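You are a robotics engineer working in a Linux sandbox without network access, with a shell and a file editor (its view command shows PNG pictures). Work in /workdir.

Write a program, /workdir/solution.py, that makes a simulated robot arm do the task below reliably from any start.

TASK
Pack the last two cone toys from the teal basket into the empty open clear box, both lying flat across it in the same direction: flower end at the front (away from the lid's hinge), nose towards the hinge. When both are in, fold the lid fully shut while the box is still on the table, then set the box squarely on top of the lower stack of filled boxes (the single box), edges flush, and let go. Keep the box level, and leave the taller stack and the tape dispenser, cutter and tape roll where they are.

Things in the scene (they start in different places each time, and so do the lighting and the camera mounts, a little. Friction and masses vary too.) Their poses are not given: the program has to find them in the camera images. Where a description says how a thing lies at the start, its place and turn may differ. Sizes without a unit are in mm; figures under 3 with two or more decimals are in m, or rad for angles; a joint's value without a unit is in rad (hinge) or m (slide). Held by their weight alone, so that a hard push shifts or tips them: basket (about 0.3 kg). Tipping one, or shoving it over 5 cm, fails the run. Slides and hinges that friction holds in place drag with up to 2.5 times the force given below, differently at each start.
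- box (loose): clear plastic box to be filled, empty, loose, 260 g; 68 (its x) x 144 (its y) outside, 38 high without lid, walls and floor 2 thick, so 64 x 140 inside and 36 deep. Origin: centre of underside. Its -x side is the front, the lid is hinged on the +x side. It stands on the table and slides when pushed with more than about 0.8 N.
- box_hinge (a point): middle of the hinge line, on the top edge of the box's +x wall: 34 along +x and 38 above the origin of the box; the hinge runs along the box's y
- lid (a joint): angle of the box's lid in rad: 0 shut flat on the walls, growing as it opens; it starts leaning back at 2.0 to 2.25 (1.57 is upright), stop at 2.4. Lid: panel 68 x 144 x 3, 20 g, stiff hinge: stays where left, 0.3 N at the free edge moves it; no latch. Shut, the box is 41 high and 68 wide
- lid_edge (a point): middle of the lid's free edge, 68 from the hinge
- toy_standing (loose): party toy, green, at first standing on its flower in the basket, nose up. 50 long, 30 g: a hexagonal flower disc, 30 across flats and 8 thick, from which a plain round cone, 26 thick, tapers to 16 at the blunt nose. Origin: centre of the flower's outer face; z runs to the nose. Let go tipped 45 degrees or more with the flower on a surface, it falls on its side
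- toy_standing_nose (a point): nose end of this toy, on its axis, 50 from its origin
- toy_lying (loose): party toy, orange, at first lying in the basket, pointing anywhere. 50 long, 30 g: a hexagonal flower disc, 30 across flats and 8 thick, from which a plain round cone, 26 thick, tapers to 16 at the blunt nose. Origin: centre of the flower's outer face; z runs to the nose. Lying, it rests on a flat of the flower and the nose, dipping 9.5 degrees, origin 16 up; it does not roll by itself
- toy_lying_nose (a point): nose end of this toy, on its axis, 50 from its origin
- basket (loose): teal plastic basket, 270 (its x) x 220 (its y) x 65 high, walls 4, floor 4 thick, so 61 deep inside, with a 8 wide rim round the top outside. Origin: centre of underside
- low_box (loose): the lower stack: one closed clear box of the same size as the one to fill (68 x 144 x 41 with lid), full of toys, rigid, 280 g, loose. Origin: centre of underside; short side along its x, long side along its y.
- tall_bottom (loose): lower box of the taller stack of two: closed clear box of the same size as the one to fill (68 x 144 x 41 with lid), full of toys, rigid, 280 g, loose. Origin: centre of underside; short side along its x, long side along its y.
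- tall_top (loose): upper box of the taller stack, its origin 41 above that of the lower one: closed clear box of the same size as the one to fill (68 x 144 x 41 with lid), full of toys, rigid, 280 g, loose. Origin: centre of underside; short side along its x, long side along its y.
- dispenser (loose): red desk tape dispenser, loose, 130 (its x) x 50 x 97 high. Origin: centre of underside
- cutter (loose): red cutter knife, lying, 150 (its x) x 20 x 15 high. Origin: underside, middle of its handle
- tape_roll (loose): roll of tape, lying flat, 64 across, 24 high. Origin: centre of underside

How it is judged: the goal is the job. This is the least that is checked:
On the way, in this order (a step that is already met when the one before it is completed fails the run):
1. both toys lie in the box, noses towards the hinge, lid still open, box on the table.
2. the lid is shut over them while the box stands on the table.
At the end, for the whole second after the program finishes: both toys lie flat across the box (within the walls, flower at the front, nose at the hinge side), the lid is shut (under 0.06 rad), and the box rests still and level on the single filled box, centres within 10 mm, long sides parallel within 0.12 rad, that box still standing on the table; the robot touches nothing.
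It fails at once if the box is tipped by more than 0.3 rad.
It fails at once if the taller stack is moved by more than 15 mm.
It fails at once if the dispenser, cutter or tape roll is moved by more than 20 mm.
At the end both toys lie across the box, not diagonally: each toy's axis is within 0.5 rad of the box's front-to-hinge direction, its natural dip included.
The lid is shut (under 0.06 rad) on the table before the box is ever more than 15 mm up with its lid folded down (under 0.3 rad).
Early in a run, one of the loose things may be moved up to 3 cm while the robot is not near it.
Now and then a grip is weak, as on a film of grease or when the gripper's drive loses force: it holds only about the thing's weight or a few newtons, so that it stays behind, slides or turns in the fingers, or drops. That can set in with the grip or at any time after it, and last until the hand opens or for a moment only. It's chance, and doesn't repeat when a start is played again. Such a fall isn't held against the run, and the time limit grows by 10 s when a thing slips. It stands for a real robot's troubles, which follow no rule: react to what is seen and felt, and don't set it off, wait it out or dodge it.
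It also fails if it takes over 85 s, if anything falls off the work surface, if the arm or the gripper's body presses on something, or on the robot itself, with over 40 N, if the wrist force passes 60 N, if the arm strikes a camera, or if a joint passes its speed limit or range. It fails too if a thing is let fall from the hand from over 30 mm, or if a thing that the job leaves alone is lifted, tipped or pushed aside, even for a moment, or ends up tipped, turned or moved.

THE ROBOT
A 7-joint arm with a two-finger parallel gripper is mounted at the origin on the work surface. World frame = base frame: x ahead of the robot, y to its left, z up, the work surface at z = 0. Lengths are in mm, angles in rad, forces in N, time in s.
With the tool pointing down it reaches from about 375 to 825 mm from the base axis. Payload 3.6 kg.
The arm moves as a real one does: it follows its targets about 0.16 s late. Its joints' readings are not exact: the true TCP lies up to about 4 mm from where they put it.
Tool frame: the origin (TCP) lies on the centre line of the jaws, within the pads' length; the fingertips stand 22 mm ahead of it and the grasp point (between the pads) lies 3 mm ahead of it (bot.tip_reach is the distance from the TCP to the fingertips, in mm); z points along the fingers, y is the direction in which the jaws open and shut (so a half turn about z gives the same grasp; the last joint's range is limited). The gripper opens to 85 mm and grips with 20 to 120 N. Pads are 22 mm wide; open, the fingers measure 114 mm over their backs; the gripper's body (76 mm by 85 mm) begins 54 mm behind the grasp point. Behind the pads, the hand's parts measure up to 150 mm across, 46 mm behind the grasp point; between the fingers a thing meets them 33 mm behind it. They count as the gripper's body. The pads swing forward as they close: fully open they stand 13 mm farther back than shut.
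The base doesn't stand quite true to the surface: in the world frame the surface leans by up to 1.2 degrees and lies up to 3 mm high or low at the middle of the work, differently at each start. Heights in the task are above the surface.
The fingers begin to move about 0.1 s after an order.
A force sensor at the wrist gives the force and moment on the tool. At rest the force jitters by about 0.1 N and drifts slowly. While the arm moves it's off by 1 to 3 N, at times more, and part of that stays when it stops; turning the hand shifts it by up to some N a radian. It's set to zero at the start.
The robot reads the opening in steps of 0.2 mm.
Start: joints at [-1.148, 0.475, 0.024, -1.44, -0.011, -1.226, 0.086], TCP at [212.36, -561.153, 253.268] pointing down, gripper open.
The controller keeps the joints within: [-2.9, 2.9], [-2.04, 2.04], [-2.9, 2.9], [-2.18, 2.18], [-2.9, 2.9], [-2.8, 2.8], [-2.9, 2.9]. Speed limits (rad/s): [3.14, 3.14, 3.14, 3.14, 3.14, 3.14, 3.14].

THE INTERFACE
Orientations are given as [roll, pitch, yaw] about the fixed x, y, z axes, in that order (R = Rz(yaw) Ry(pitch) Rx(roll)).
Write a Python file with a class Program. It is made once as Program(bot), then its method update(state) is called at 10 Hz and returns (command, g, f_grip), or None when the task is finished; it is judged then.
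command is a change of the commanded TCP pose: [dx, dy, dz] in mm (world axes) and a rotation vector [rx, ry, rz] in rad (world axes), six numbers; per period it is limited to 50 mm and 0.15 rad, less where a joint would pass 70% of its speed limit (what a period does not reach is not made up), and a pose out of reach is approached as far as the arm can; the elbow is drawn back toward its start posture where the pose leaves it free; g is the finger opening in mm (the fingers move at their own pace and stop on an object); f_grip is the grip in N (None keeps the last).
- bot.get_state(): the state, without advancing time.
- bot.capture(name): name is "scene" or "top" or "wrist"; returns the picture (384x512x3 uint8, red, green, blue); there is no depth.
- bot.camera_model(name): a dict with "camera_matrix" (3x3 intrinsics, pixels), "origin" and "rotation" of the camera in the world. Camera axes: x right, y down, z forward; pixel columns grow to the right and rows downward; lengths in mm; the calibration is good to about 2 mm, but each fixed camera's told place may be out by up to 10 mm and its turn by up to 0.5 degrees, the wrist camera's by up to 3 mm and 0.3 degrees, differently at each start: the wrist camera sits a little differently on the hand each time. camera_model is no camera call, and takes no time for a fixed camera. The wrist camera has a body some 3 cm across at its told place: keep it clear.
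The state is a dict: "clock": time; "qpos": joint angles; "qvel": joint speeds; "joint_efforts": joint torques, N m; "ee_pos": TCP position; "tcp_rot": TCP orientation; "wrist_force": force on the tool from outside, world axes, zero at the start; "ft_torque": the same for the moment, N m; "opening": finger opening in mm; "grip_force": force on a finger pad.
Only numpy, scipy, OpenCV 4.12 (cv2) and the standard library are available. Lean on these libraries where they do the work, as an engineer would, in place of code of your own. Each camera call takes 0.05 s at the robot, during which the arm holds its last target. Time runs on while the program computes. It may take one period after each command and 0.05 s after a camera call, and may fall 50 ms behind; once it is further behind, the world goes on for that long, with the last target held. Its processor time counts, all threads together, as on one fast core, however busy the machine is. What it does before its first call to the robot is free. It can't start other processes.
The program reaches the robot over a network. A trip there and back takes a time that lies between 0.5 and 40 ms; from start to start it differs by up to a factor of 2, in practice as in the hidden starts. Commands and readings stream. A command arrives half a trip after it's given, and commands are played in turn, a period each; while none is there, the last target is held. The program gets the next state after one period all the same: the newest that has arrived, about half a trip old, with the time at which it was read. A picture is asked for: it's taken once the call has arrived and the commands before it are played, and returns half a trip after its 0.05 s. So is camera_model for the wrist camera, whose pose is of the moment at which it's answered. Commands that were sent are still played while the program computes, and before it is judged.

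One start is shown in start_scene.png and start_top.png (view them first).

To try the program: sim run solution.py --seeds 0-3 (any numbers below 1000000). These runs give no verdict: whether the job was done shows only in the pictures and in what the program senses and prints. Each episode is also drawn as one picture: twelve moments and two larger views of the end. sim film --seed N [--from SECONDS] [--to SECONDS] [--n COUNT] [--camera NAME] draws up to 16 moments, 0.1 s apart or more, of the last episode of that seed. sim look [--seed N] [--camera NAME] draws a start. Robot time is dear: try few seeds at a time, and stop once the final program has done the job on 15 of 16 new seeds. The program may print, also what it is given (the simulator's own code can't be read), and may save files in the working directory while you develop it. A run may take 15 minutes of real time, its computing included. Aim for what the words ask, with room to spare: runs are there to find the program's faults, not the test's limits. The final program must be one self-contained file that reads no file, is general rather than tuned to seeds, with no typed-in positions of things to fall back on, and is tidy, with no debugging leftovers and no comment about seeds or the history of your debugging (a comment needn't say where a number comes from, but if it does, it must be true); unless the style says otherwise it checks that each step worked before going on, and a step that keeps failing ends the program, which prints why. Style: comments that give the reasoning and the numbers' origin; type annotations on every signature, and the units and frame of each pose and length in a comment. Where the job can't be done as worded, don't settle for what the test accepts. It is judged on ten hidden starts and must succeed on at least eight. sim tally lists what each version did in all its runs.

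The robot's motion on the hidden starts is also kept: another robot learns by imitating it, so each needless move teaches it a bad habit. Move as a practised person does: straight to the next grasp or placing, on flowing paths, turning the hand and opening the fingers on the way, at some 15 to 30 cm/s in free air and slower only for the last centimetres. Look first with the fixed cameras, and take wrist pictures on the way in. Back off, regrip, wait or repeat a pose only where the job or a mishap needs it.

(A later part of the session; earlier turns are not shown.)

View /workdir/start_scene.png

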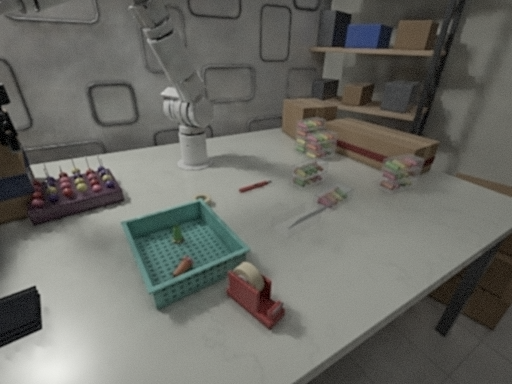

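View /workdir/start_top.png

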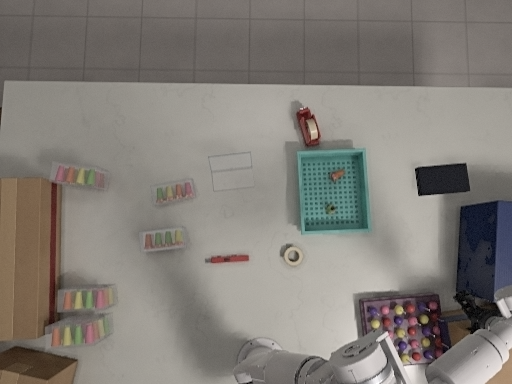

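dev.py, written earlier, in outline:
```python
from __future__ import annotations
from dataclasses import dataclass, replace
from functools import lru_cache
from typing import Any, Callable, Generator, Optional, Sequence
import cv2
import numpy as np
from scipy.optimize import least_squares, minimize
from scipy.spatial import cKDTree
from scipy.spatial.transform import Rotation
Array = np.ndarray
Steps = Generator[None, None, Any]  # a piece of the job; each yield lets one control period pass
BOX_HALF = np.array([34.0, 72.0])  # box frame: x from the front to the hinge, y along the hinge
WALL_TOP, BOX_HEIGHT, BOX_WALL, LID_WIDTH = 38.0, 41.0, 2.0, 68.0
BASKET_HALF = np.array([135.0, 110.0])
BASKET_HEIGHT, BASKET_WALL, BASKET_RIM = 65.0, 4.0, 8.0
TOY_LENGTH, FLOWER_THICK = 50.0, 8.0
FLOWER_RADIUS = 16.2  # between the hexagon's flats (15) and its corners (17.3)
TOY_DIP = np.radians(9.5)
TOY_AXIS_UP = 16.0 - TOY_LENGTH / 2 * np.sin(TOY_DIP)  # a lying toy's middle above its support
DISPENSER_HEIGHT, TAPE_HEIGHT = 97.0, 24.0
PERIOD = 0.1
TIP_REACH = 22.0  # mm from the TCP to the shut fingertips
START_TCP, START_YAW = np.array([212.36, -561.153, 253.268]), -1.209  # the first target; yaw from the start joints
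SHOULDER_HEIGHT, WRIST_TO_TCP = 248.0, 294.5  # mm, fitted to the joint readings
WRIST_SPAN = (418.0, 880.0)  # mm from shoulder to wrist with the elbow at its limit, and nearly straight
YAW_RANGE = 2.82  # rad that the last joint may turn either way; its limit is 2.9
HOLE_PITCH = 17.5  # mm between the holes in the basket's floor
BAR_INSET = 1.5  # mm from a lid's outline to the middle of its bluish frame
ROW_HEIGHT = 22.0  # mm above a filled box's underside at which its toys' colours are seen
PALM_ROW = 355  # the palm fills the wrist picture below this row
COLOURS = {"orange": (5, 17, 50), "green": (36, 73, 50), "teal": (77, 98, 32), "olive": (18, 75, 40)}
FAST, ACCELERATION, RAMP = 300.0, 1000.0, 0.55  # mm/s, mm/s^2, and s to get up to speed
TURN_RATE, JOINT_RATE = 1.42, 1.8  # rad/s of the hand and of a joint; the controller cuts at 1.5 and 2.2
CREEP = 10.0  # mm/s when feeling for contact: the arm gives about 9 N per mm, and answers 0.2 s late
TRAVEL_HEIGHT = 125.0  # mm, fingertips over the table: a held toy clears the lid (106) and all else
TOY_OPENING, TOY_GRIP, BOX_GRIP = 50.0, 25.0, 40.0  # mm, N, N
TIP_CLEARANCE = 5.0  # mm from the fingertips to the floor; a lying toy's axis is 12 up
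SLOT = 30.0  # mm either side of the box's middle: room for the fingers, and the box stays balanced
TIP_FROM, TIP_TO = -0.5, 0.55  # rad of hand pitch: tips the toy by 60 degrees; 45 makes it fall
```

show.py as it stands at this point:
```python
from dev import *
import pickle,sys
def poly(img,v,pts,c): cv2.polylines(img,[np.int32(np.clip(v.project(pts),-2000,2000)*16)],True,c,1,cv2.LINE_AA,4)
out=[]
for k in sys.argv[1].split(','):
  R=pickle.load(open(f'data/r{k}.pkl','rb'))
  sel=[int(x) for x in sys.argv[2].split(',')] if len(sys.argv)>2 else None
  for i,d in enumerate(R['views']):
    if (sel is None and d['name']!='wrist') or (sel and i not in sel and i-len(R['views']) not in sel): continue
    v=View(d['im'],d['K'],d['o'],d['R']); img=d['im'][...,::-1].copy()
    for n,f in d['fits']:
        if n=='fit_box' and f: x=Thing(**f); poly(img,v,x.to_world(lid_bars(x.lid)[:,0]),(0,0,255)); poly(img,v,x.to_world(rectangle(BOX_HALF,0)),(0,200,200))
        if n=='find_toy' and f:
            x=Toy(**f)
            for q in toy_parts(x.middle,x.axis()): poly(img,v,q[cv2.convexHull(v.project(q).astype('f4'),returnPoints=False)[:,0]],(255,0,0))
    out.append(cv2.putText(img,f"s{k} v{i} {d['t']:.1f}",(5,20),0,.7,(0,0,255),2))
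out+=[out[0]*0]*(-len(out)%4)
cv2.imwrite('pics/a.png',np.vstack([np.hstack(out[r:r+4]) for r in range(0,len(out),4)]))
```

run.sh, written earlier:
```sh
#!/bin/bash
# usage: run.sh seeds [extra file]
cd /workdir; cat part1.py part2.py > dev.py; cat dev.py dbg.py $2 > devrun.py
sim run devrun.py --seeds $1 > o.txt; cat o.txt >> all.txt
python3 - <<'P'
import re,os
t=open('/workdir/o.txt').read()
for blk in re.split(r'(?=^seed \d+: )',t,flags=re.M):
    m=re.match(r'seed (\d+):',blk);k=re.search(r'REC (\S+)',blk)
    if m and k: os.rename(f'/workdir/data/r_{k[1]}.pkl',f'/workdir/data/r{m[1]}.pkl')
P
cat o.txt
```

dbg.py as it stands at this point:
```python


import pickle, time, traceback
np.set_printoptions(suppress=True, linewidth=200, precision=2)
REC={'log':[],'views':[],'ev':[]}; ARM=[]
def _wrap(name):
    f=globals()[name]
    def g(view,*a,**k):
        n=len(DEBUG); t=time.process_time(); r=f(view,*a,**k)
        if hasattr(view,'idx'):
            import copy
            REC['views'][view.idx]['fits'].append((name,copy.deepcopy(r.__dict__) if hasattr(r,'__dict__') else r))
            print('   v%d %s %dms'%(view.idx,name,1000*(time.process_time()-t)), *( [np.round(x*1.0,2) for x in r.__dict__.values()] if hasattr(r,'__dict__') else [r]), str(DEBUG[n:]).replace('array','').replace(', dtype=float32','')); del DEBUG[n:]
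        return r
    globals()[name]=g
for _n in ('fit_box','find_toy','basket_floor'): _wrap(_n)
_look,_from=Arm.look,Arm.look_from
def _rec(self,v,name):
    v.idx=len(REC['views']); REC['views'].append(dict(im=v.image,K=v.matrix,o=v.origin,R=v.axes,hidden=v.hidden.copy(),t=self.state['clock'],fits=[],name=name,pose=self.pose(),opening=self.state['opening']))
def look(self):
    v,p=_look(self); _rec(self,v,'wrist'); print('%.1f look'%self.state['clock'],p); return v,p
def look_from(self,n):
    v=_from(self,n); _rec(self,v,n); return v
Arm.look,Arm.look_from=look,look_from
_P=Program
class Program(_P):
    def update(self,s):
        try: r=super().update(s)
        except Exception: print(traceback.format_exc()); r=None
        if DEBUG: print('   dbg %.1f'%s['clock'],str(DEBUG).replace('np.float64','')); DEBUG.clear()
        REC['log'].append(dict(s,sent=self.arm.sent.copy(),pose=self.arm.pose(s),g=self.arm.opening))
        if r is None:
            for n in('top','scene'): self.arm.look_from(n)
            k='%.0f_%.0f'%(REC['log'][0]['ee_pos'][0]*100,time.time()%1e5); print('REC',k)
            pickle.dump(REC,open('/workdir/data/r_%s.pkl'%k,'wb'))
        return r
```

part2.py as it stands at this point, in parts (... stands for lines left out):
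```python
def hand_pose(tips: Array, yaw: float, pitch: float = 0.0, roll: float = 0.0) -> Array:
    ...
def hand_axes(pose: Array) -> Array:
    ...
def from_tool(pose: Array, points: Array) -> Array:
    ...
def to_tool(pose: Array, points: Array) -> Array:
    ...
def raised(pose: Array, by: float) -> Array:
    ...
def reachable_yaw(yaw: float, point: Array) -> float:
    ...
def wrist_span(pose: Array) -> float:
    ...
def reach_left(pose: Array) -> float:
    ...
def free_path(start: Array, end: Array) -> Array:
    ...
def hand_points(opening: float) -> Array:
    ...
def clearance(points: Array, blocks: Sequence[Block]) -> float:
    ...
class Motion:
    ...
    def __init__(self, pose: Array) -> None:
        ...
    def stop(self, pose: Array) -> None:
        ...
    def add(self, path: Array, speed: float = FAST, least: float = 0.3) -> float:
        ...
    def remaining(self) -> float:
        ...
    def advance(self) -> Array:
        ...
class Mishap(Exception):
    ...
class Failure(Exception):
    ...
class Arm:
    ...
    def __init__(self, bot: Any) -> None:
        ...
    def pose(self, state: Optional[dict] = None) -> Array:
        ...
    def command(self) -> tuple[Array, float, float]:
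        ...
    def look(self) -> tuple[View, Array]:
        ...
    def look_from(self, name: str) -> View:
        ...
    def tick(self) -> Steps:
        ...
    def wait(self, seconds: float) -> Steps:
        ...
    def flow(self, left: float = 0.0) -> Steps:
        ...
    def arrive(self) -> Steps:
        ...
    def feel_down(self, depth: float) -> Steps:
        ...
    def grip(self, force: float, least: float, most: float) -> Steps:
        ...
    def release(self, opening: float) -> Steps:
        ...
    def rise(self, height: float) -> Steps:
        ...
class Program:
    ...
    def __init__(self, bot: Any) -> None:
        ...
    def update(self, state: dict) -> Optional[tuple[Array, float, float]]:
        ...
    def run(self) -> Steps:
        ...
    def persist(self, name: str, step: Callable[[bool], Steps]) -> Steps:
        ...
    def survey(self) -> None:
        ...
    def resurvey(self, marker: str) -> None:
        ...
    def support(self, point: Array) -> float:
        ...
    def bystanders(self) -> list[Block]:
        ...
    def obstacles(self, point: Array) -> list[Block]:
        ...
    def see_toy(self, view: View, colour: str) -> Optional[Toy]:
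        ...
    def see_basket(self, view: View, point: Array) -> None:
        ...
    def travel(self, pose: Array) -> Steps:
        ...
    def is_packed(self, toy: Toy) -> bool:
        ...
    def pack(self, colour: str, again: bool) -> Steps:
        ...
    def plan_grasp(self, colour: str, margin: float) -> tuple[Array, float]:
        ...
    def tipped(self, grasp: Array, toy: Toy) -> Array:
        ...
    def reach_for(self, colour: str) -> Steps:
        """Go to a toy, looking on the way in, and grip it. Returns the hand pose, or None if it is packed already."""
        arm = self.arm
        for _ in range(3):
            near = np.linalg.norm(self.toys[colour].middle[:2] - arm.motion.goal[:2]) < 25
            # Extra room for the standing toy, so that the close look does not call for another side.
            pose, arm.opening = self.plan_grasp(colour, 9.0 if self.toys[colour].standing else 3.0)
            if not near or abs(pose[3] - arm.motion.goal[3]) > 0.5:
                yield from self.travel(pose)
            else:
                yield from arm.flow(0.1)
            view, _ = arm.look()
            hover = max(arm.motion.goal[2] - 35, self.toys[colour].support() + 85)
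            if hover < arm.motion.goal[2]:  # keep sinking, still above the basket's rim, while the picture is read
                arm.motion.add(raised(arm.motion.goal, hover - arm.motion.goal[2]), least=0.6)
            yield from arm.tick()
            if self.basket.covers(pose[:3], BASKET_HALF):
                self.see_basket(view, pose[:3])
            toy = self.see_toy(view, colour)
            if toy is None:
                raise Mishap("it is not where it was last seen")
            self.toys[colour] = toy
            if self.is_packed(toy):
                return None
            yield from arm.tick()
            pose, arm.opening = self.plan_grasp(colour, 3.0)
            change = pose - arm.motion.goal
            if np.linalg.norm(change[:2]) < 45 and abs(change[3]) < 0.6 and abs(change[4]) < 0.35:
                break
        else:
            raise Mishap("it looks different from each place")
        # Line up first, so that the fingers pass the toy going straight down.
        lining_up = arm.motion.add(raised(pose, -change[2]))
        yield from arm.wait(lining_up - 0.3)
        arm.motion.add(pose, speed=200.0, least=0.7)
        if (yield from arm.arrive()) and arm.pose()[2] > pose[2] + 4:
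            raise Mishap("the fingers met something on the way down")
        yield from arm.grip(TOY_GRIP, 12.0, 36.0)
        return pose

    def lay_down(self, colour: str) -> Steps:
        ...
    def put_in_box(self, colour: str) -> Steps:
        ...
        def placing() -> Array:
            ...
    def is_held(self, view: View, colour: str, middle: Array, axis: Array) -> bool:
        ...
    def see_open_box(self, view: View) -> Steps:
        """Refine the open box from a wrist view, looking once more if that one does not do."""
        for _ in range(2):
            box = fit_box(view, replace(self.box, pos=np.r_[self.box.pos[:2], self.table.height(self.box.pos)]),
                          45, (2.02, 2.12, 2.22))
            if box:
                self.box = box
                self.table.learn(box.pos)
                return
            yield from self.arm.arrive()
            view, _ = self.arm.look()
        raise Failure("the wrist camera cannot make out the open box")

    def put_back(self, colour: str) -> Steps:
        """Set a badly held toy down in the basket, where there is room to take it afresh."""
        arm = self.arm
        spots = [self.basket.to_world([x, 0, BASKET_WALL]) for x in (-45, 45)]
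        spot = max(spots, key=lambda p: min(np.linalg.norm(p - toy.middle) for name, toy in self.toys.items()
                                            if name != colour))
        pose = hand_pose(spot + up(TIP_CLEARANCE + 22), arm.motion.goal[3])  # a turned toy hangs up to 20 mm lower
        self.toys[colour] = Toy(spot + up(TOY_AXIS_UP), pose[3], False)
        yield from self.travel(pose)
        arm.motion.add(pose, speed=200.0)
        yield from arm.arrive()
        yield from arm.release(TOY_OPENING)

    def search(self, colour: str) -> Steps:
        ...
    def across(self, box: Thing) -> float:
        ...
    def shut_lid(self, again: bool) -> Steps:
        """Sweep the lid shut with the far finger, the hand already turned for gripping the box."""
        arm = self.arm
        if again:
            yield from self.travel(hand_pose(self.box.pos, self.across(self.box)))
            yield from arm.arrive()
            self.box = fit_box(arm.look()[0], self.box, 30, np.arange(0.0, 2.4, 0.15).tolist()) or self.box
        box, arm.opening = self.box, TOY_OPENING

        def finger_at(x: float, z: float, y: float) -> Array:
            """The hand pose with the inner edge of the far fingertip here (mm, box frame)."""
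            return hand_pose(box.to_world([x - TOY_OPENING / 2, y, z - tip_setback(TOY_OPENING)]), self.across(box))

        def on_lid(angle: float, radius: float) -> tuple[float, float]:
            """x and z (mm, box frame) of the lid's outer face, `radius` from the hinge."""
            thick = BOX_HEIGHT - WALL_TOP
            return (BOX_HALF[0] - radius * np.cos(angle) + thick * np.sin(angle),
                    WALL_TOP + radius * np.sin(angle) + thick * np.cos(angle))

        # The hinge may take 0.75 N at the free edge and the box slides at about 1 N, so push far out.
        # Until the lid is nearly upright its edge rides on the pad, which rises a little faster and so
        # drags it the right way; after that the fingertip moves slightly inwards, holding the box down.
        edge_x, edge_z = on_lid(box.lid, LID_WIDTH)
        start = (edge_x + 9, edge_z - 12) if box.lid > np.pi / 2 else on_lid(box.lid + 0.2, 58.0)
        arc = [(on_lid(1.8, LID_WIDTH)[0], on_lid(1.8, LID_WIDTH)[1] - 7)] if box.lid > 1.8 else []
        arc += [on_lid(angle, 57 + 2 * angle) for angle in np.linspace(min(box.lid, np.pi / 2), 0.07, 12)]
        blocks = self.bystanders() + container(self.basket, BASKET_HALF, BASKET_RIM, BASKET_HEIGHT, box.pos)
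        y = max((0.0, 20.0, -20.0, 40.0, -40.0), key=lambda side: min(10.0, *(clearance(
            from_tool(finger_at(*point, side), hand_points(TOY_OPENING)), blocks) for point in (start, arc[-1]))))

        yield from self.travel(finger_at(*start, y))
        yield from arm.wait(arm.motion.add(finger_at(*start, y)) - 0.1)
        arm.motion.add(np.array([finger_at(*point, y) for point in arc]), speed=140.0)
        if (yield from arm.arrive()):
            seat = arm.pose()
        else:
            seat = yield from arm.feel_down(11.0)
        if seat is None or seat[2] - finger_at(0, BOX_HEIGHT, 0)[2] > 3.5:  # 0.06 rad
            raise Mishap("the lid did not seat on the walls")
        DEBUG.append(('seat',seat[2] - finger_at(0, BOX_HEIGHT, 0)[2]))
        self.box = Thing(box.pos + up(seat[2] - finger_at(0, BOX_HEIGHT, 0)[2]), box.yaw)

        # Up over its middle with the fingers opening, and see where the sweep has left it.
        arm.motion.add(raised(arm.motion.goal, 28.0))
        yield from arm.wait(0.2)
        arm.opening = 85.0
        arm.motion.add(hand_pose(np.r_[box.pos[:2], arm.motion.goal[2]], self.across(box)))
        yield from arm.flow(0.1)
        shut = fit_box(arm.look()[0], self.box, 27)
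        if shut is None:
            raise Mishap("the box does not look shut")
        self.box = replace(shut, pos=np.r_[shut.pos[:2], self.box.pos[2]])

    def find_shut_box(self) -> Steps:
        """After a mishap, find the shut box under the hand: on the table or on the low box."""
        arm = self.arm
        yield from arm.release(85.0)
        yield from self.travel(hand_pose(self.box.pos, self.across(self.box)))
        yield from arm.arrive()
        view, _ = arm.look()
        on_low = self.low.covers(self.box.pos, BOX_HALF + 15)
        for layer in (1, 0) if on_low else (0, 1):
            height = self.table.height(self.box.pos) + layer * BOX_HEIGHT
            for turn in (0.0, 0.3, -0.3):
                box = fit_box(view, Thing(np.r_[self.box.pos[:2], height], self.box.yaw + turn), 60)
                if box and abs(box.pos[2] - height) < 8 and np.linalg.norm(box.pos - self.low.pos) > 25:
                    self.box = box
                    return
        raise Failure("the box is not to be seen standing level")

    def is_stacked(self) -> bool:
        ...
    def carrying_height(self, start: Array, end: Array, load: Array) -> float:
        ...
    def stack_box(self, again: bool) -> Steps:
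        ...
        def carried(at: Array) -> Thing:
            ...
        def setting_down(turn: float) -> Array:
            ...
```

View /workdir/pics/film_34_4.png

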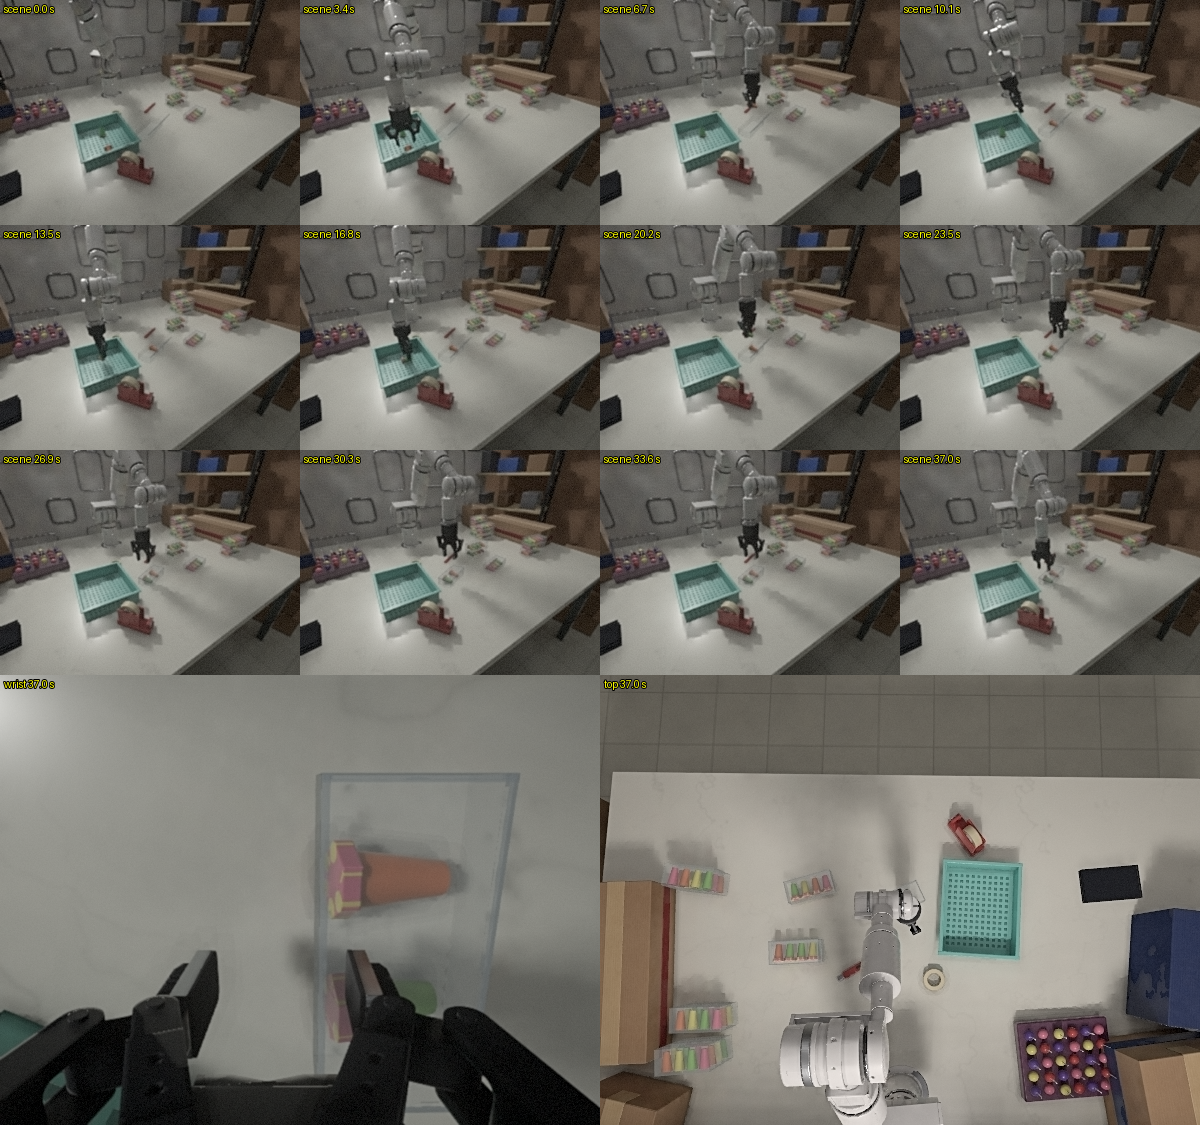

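```bash
cd /workdir; grep -o "'seat', ([-0-9.]\{4\}" all.txt | tr '\n' ' '; cat > t7.py <<'P'
from dev import *
import pickle,sys,glob,re
for f in sorted(glob.glob('data/r[0-9]*.pkl')):
    R=pickle.load(open(f,'rb')); out=[]
    for i,d in enumerate(R['views']):
        fits=[x for n,x in d['fits'] if n=='fit_box' and x and abs(x['lid'])<.1]
        if len(fits)==1:
            v=View(d['im'],d['K'],d['o'],d['R']); v.hidden=d['hidden'].copy()
            b=fit_box(v,Thing(**fits[0]),27,(0.0,0.2,0.4))
            out.append((i,round(d['pose'][2]),None if b is None else (round(b.lid,3),round(b.pos[2]-fits[0]['pos'][2],1))))
    print(f,str(out).replace('np.float64',''))
P
python3 t7.py
```

```text
'seat', (-2.1 'seat', (0.11 'seat', (-1.5 'seat', (-0.7 'seat', (0.21 'seat', (-1.0 'seat', (-0.7 'seat', (-2.9 'seat', (-0.8 'seat', (-1.2 'seat', (-0.6 'seat', (-0.2 'seat', (0.07 'seat', (-3.7 'seat', (-0.0 'seat', (0.70 'seat', (-0.9 'seat', (2.12 'seat', (-1.8 'seat', (-0.0 'seat', (-0.1 data/r0.pkl [(10, 75, ((0.029), (-1.3))), (12, 126, ((-0.008), (0.2))), (13, 172, ((0.041), (-1.2)))]
data/r1.pkl [(10, 71, ((0.057), (-1.0))), (12, 121, ((0.008), (-0.3)))]
data/r11.pkl [(10, 120, ((-0.007), (0.1))), (11, 66, ((0.079), (-3.2))), (13, 114, ((-0.017), (0.6)))]
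data/r2.pkl [(11, 72, ((0.026), (-1.1))), (13, 122, ((-0.018), (0.5))), (14, 169, ((0.02), (-0.6)))]
data/r3.pkl [(10, 70, ((0.029), (-1.2))), (12, 116, ((-0.027), (0.8))), (13, 162, ((0.014), (-0.5)))]
data/r31.pkl [(10, 72, ((0.027), (-1.1))), (12, 126, ((-0.039), (1.4)))]
data/r4.pkl [(10, 128, ((0.009), (-0.1))), (11, 128, ((0.004), (-0.0))), (12, 128, ((0.006), (-0.0)))]
data/r5.pkl [(10, 72, ((0.027), (-1.0))), (12, 124, ((-0.004), (0.1)))]
data/r6.pkl [(10, 73, ((0.048), (-1.9))), (12, 127, ((0.014), (-0.5)))]
data/r7.pkl [(10, 72, ((0.022), (-0.9))), (12, 126, ((-0.013), (0.4)))]
```

```bash
cd /workdir; python3 - <<'P'
s=open('part2.py').read()
s=s.replace('''        if seat is None or seat[2] - finger_at(0, BOX_HEIGHT, 0)[2] > 3.5:  # 0.06 rad
            raise Mishap("the lid did not seat on the walls")
''','''        # A firm stop means the walls, unless it comes higher than the camera's error (up to 5 mm) explains.
        if seat is None or seat[2] - finger_at(0, BOX_HEIGHT, 0)[2] > 7.5:
            raise Mishap("the lid did not seat on the walls")
''')
s=s.replace('''                self.box = box
                self.table.learn(box.pos)
                return
''','''                self.table.learn(box.pos)
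                self.box = replace(box, pos=np.r_[box.pos[:2], self.table.height(box.pos)])
                return
''')
open('part2.py','w').write(s)
P
python3 show.py 31,11 2,3,4,5,6,8,9,11
```

View /workdir/pics/a.png

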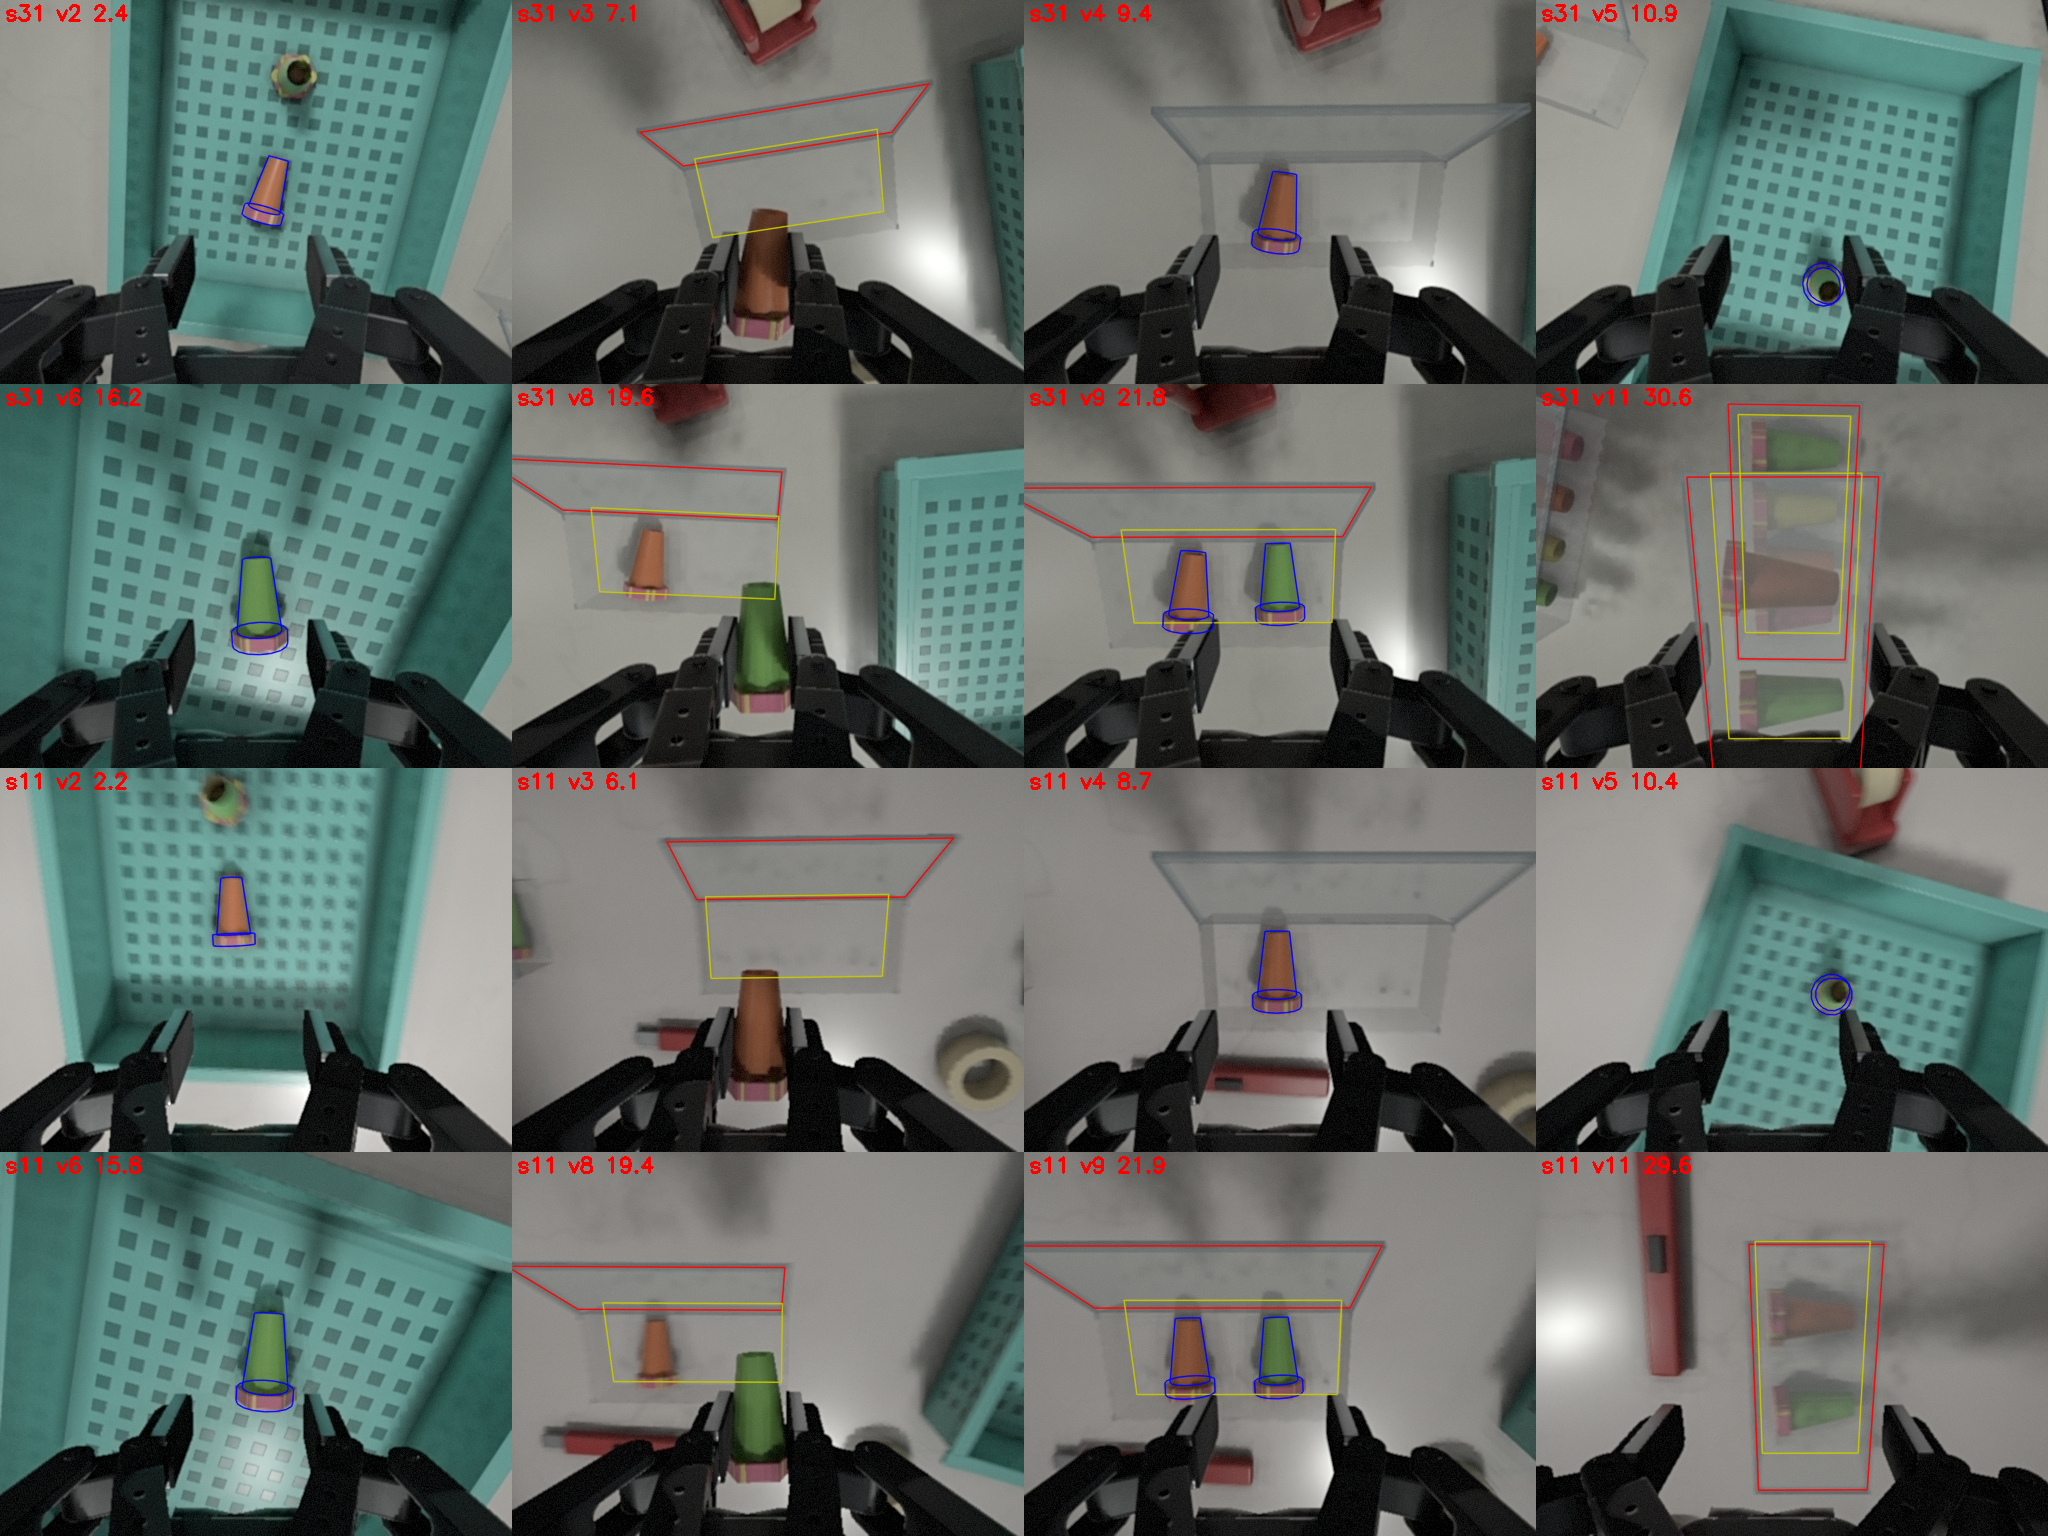

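```bash
cd /workdir; python3 - <<'P'
s=open('part2.py').read()
s=s.replace('''                yield from self.travel(pose)
            else:
                yield from arm.flow(0.1)
''','''                # A leaning hand stops a little short, or the fingers would hide the toy.
                yield from self.travel(pose + np.r_[45 * np.sin(pose[4]) * heading(pose[3]), np.zeros(3)])
            else:
                yield from arm.flow(0.1)
''')
s=s.replace("np.linalg.norm(change[:2]) < 45 and","np.linalg.norm(change[:2]) < 60 and")
open('part2.py','w').write(s)
P
cat > inj.py <<'P'

_Q=Program
class Program(_Q):
    """dev only: open the fingers briefly in the n-th grip, `delay` s after it closed"""
    n=0; t0=None; was=False
    def update(self,s):
        r=super().update(s)
        if r is None: return r
        held=self.arm.least_opening>0
        if held and not self.was:
            self.n+=1
            if self.n in PLAN: self.t0=s['clock']+PLAN[self.n]; self.o=s['opening']; print('INJECT at',self.t0)
        self.was=held
        if self.t0 and self.t0<s['clock']<self.t0+0.45: return r[0],self.o+14,r[2]
        return r
P
(echo; echo "PLAN={1:1.0,3:0.8}"; cat inj.py) > i1.py; ./run.sh 6,13 i1.py | cut -c1-200
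```

```text
seed 6: ran (36.62 s, 0.2 s of it while the program computed)
  peaks (forces smoothed over 0.04 s; joint_speed as a share of its limit): {'wrist_N': 36.01, 'joint_speed': 0.59}
  printed:
       v0 find_toy 3ms [ 385.12 -238.86   15.87] 2.16 0.0 []
       v0 find_toy 4ms [ 516.97 -241.34   15.87] -0.4 1.0 []
       dbg 0.0 [('basket', array([ 0., -1., -1.]), (0.4), 102), ((0.043), 0.39), [-0.88, -0.58, -0.5, -0.89]]
    3.0 look [ 377.19 -256.29  133.62    1.99    0.01   -0.  ]
       v2 basket_floor 1ms 11.648413107933436 []
       v2 find_toy 40ms [ 388.48 -232.97   23.15] 2.16 0.0 [([25.4, 215.5, 489.9], 0.63)]
       dbg 3.2 [('basket', array([ 4.,  2., -2.]), (0.2), 116)]
    INJECT at 5.8
    Trying to pack the orange toy, at 6.6 s: the load slipped out of the fingers
    7.2 look [517.47 -76.18 128.58   0.77   0.     0.  ]
       v3 find_toy 39ms [ 454.89 -181.05   22.14] 2.9 0.0 [([20.0, 18.0, 95.8], 0.66)]
       v3 fit_box 23ms None [(([1, 0, 3, 6]), ([0.06, 0.  , 0.03, 0.05]), 0.1)]
    10.4 look [ 459.93 -178.25  130.7    -2.95    0.     -0.14]
       v4 basket_floor 1ms 10.759114027410533 []
       v4 find_toy 96ms [ 441.45 -176.73   22.55] 1.62 0.0 [([17.7, 170.7, 502.4], 0.43)]
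       dbg 10.5 [('basket', array([-119.,    4.,    1.]), (0.3), 147)]
    14.6 look [ 440.16 -181.55  133.39    1.46    0.     -0.  ]
       v5 basket_floor 2ms 12.26821453321611 []
       v5 find_toy 28ms [ 442.28 -182.26   23.79] 1.63 0.0 [([13.0, 216.3, 395.2], 0.39)]
       dbg 14.8 [('basket', array([-2.,  1.,  1.]), (0.5), 136)]
    18.6 look [597.13  18.81 130.91  -0.07  -0.     0.  ]
       v6 fit_box 62ms [590.55  -2.9    6.29] -0.23 2.06 [(([6, 6, 6, 6]), ([0.05, 0.05, 0.01, 0.05]), 0.2)]
       dbg 18.8 [('held', (0.86))]
    21.0 look [596.03  26.09  94.21  -0.23   0.    -0.  ]
       v7 find_toy 39ms [596.97  24.84  19.98] -0.23 0.0 [([9.6, 241.9, 403.9], 0.21)]
    22.5 look [ 506.66 -223.36  133.42    0.13   -0.45    0.  ]
       v8 basket_floor 1ms 9.867618522231624 []
       v8 find_toy 35ms [ 521.04 -238.95   35.31] 0.0 1.0 [([247.0, 197.5, 56.6], 0.94)]
       dbg 22.7 [('basket', array([-1.,  1.,  0.]), (0.9), 134)]
    INJECT at 25.1
    27.4 look [ 503.87 -242.02   64.17    0.17    0.05   -0.  ]
       v9 basket_floor 0ms 10.636569737850294 []
       v9 find_toy 31ms [ 496.31 -238.64   35.68] 0.0 1.0 [([223.9, 77.8, 23.5], 0.42)]
    27.7 look [ 504.06 -240.95   65.38    0.17    0.01    0.  ]
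       v10 basket_floor 1ms 11.031893517787552 []
       v10 find_toy 39ms [ 496.39 -238.96   35.97] 0.0 1.0 [([212.7, 88.0, 23.9], 0.44)]
    27.9 look [ 505.47 -239.11   65.19    0.17    0.      0.  ]
       v11 basket_floor 2ms 10.876995852896215 []
       v11 find_toy 40ms [ 496.32 -238.92   35.93] 0.0 1.0 [([213.5, 88.3, 24.0], 0.45)]
    Trying to pack the green toy, at 28.2 s: it looks different from each place
    29.2 look [ 505.57 -238.45  130.88    0.17    0.      0.  ]
       v12 find_toy 39ms [ 495.87 -238.83   35.91] 0.0 1.0 [([332.4, 353.4, 34.9], 0.51)]
       v12 fit_box 16ms None [(([0, 0, 0, 0]), ([0., 0., 0., 0.]), 0.0)]
    29.2 look [ 505.61 -238.44  131.18    0.17    0.      0.  ]
       v13 basket_floor 1ms 11.409745653667471 []
       v13 find_toy 31ms [ 496.25 -238.76   36.28] 0.0 1.0 [([294.9, 168.8, 32.0], 0.48)]
       dbg 29.4 [('basket', array([-0., -2., -0.]), (0.6), 144)]
    29.8 look [ 506.94 -239.21  111.27    0.17   -0.     -0.  ]
       v14 basket_floor 0ms 11.39358550516306 []
       v14 find_toy 27ms [ 496.16 -238.92   36.38] 0.0 1.0 [([163.4, 90.7, 19.0], 0.5)]
       dbg 30.0 [('basket', array([ 0., -0., -0.]), (0.6), 132)]
    30.4 look [ 505.84 -239.05   96.6     0.17   -0.      0.  ]
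       v15 basket_floor 2ms 11.23612961300418 []
       v15 find_toy 27ms [ 496.36 -238.92   36.3 ] 0.0 1.0 [([204.8, 89.0, 20.2], 0.51)]
       dbg 30.6 [('basket', array([-0., -0., -0.]), (0.5), 148)]
    Trying to pack the green toy, at 30.7 s: it looks different from each place
    31.5 look [ 505.46 -238.81  131.04    0.17    0.      0.  ]
       v16 find_toy 40ms [ 496.   -238.8    36.29] 0.0 1.0 [([332.2, 348.1, 33.1], 0.45)]
       v16 fit_box 12ms None [(([0, 0, 0, 0]), ([0., 0., 0., 0.]), 0.0)]
    31.5 look [ 505.51 -238.74  131.46    0.17    0.      0.  ]
       v17 basket_floor 0ms 11.364477839834592 []
       v17 find_toy 35ms [ 495.99 -238.81   36.35] 0.0 1.0 [([318.9, 344.5, 34.6], 0.47)]
       dbg 31.7 [('basket', array([-0.,  0.,  0.]), (0.8), 144)]
    32.1 look [ 506.86 -239.2   111.64    0.17   -0.     -0.  ]
       v18 basket_floor 0ms 11.446929888331823 []
       v18 find_toy 44ms [ 496.26 -238.89   36.43] 0.0 1.0 [([163.3, 184.6, 18.0], 0.41)]
       dbg 32.2 [('basket', array([ 0.,  0., -0.]), (0.8), 132)]
    32.6 look [ 505.77 -239.3    96.83    0.17   -0.     -0.  ]
       v19 basket_floor 0ms 11.031454691639851 []
       v19 find_toy 35ms [ 496.38 -238.93   36.17] 0.0 1.0 [([177.8, 89.3, 18.5], 0.48)]
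       dbg 32.8 [('basket', array([-0., -0., -0.]), (0.5), 148)]
    Trying to pack the green toy, at 32.9 s: it looks different from each place
    33.7 look [ 505.48 -238.77  130.88    0.17    0.      0.  ]
       v20 find_toy 40ms [ 496.14 -238.89   36.15] 0.0 1.0 [([334.5, 350.9, 35.4], 0.49)]
       v20 fit_box 15ms None [(([0, 0, 0, 0]), ([0., 0., 0., 0.]), 0.0)]
    33.7 look [ 505.51 -238.75  131.33    0.17    0.      0.  ]
       v21 basket_floor 0ms 11.58523964126573 []
       v21 find_toy 43ms [ 496.24 -238.86   36.48] 0.0 1.0 [([326.4, 342.0, 30.9], 0.41)]
       dbg 34.0 [('basket', array([-0.,  0.,  0.]), (0.7), 144)]
    34.4 look [ 506.85 -239.25  111.5     0.17   -0.     -0.  ]
       v22 basket_floor 3ms 11.490891977730342 []
       v22 find_toy 40ms [ 496.29 -238.88   36.5 ] 0.0 1.0 [([187.3, 91.7, 18.3], 0.53)]
       dbg 34.5 [('basket', array([ 0.,  0., -0.]), (0.7), 132)]
    34.9 look [ 505.77 -239.28   96.86    0.17   -0.     -0.  ]
       v23 basket_floor 0ms 11.037808585695501 []
       v23 find_toy 35ms [ 496.36 -238.96   36.19] 0.0 1.0 [([176.9, 91.0, 18.4], 0.41)]
       dbg 35.1 [('basket', array([-0., -0., -0.]), (0.6), 149)]
    Trying to pack the green toy, at 35.2 s: it looks different from each place
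    Stopped at 35.2 s: could not pack the green toy in 4 attempts
    REC 21259_20042
seed 13: ran (30.48 s, 0.57 s of it while the program computed)
  peaks (forces smoothed over 0.04 s; joint_speed as a share of its limit): {'wrist_N': 4.55, 'joint_speed': 0.48}
  printed:
       v0 find_toy 7ms [ 678.35 -132.36   15.87] 2.25 0.0 []
       v0 find_toy 4ms [ 591.67 -178.92   15.87] -2.11 1.0 []
       dbg 0.0 [('basket', array([ 0.,  0., -0.]), (0.3), 144), ((0.041), 0.6), [-0.9, -0.58, -0.34, -0.81]]
    3.4 look [ 658.01 -150.51  132.58    2.1     0.01   -0.  ]
       v2 basket_floor 3ms 6.0053855256642805 []
       v2 find_toy 43ms [ 669.87 -137.25   17.8 ] 2.21 0.0 [([22.5, 226.3, 429.5], 0.57)]
       dbg 3.6 [('basket', array([-6., -6., -0.]), (0.3), 140)]
    INJECT at 6.175
    Trying to pack the orange toy, at 7.0 s: the load slipped out of the fingers
    7.6 look [609.96  57.21 126.25   0.8   -0.     0.  ]
       v3 find_toy 0ms None []
       v4 find_toy 3ms [ 694.   -191.14   18.01] -1.19 0.0 []
    9.5 look [ 686.87 -174.21  129.17   -1.04   -0.      0.  ]
       v5 basket_floor 2ms 5.81788044104934 []
       v5 find_toy 36ms [ 684.23 -200.84   17.78] -1.19 0.0 [([11.9, 207.7, 477.7], 0.37)]
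       dbg 9.7 [('basket', array([-5.,  0.,  1.]), (0.3), 137)]
    13.5 look [581.6  147.68 126.96  -0.14  -0.     0.  ]
       v6 fit_box 42ms [564.51 136.05   4.89] -0.07 2.02 [(([6, 5, 6, 6]), ([0.05, 0.05, 0.01, 0.06]), 0.39)]
       dbg 13.6 [('held', (0.78))]
    15.8 look [565.98 165.95  92.3   -0.07   0.    -0.  ]
       v7 find_toy 47ms [568.48 163.08  18.38] -0.05 0.0 [([12.6, 258.4, 429.2], 0.37)]
    17.5 look [ 572.21 -152.33  128.68    0.1    -0.45    0.  ]
       v8 basket_floor 0ms 5.5662516774214055 []
       v8 find_toy 31ms [ 585.3  -185.13   30.8 ] 0.0 1.0 [([103.4, 148.6, 32.3], 0.72)]
       dbg 17.7 [('basket', array([ 0., -0., -1.]), (1.3), 121)]
    INJECT at 20.0667
    Trying to pack the green toy, at 20.9 s: the load slipped out of the fingers
    23.0 look [ 604.49 -186.5   126.86    0.13    0.      0.  ]
       v9 find_toy 27ms [ 582.63 -177.9    30.81] 0.0 1.0 [([349.2, 353.9, 36.0], 0.49)]
       v9 fit_box 12ms None [(([0, 0, 0, 0]), ([0., 0., 0., 0.]), 0.0)]
    23.0 look [ 604.73 -185.75  126.79    0.13    0.      0.  ]
       v10 basket_floor 0ms 6.387014452084713 []
       v10 find_toy 27ms [ 582.74 -177.89   31.23] 0.0 1.0 [([350.1, 348.5, 36.4], 0.49)]
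       dbg 23.2 [('basket', array([ 1., -3., -1.]), (1.2), 139)]
    23.6 look [ 605.61 -184.76  106.77    0.13   -0.     -0.  ]
       v11 basket_floor 3ms 7.64894398891218 []
       v11 find_toy 51ms [ 582.85 -177.85   32.27] 0.0 1.0 [([178.2, 75.6, 19.2], 0.46)]
       dbg 23.8 [('basket', array([-0.,  0.,  0.]), (1.8), 133)]
    24.2 look [ 605.1  -185.37   91.58    0.13   -0.     -0.  ]
       v12 basket_floor 2ms 6.147092254620446 []
       v12 find_toy 55ms [ 582.83 -177.87   31.44] 0.0 1.0 [([191.0, 73.0, 21.2], 0.49)]
       dbg 24.3 [('basket', array([-0.,  1.,  1.]), (0.9), 122)]
    Trying to pack the green toy, at 24.4 s: it looks different from each place
    25.2 look [ 604.69 -185.2   126.13    0.13    0.      0.  ]
       v13 find_toy 35ms [ 582.82 -177.93   31.44] 0.0 1.0 [([316.0, 354.7, 32.8], 0.45)]
       v13 fit_box 11ms None [(([0, 0, 0, 0]), ([0., 0., 0., 0.]), 0.0)]
    25.2 look [ 604.7  -185.19  126.55    0.13    0.      0.  ]
       v14 basket_floor 2ms 6.360290151007348 []
       v14 find_toy 47ms [ 582.79 -177.86   31.38] 0.0 1.0 [([316.4, 356.3, 38.0], 0.49)]
       dbg 25.4 [('basket', array([ 0., -1., -1.]), (1.4), 139)]
    25.9 look [ 606.15 -185.53  107.26    0.13   -0.     -0.  ]
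       v15 basket_floor 3ms 6.741217105348511 []
       v15 find_toy 51ms [ 582.91 -177.9    31.64] 0.0 1.0 [([175.4, 73.5, 18.6], 0.41)]
       dbg 26.0 [('basket', array([-0.,  0.,  0.]), (2.0), 132)]
    26.4 look [ 605.14 -185.33   91.93    0.13   -0.     -0.  ]
       v16 basket_floor 2ms 6.073850967221489 []
       v16 find_toy 32ms [ 582.73 -177.84   31.22] 0.0 1.0 [([192.1, 72.2, 20.9], 0.45)]
       dbg 26.6 [('basket', array([-0.,  1.,  1.]), (0.8), 123)]
    Trying to pack the green toy, at 26.7 s: it looks different from each place
    27.5 look [ 604.69 -185.21  125.9     0.13    0.      0.  ]
       v17 find_toy 107ms [ 582.74 -177.94   31.22] 0.0 1.0 [([318.0, 358.6, 33.6], 0.44)]
       v17 fit_box 27ms None [(([0, 0, 0, 0]), ([0., 0., 0., 0.]), 0.0)]
    27.5 look [ 604.77 -185.25  126.65    0.13    0.      0.  ]
       v18 basket_floor 3ms 6.571635753192652 []
       v18 find_toy 39ms [ 582.87 -177.92   31.47] 0.0 1.0 [([315.9, 355.8, 35.4], 0.48)]
       dbg 27.8 [('basket', array([ 0., -1., -1.]), (1.4), 139)]
    28.2 look [ 606.21 -185.44  106.97    0.13   -0.     -0.  ]
       v19 basket_floor 6ms 6.804906102094606 []
       v19 find_toy 119ms [ 582.95 -177.9    31.71] 0.0 1.0 [([176.2, 74.3, 19.1], 0.41)]
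       dbg 28.4 [('basket', array([-0.,  0.,  0.]), (2.0), 133)]
    28.8 look [ 605.1  -185.52   91.89    0.13   -0.      0.  ]
       v20 basket_floor 2ms 6.750682550149747 []
       v20 find_toy 32ms [ 582.99 -177.87   31.74] 0.0 1.0 [([185.9, 72.1, 19.8], 0.46)]
       dbg 28.9 [('basket', array([-0.,  1.,  1.]), (0.9), 123)]
    Trying to pack the green toy, at 29.0 s: it looks different from each place
    Stopped at 29.0 s: could not pack the green toy in 4 attempts
    REC 21256_20027
seed 6 drawn, picture: /workdir/pics/film_36_6.png
seed 13 drawn, picture: /workdir/pics/film_36_13.png
2 run
```

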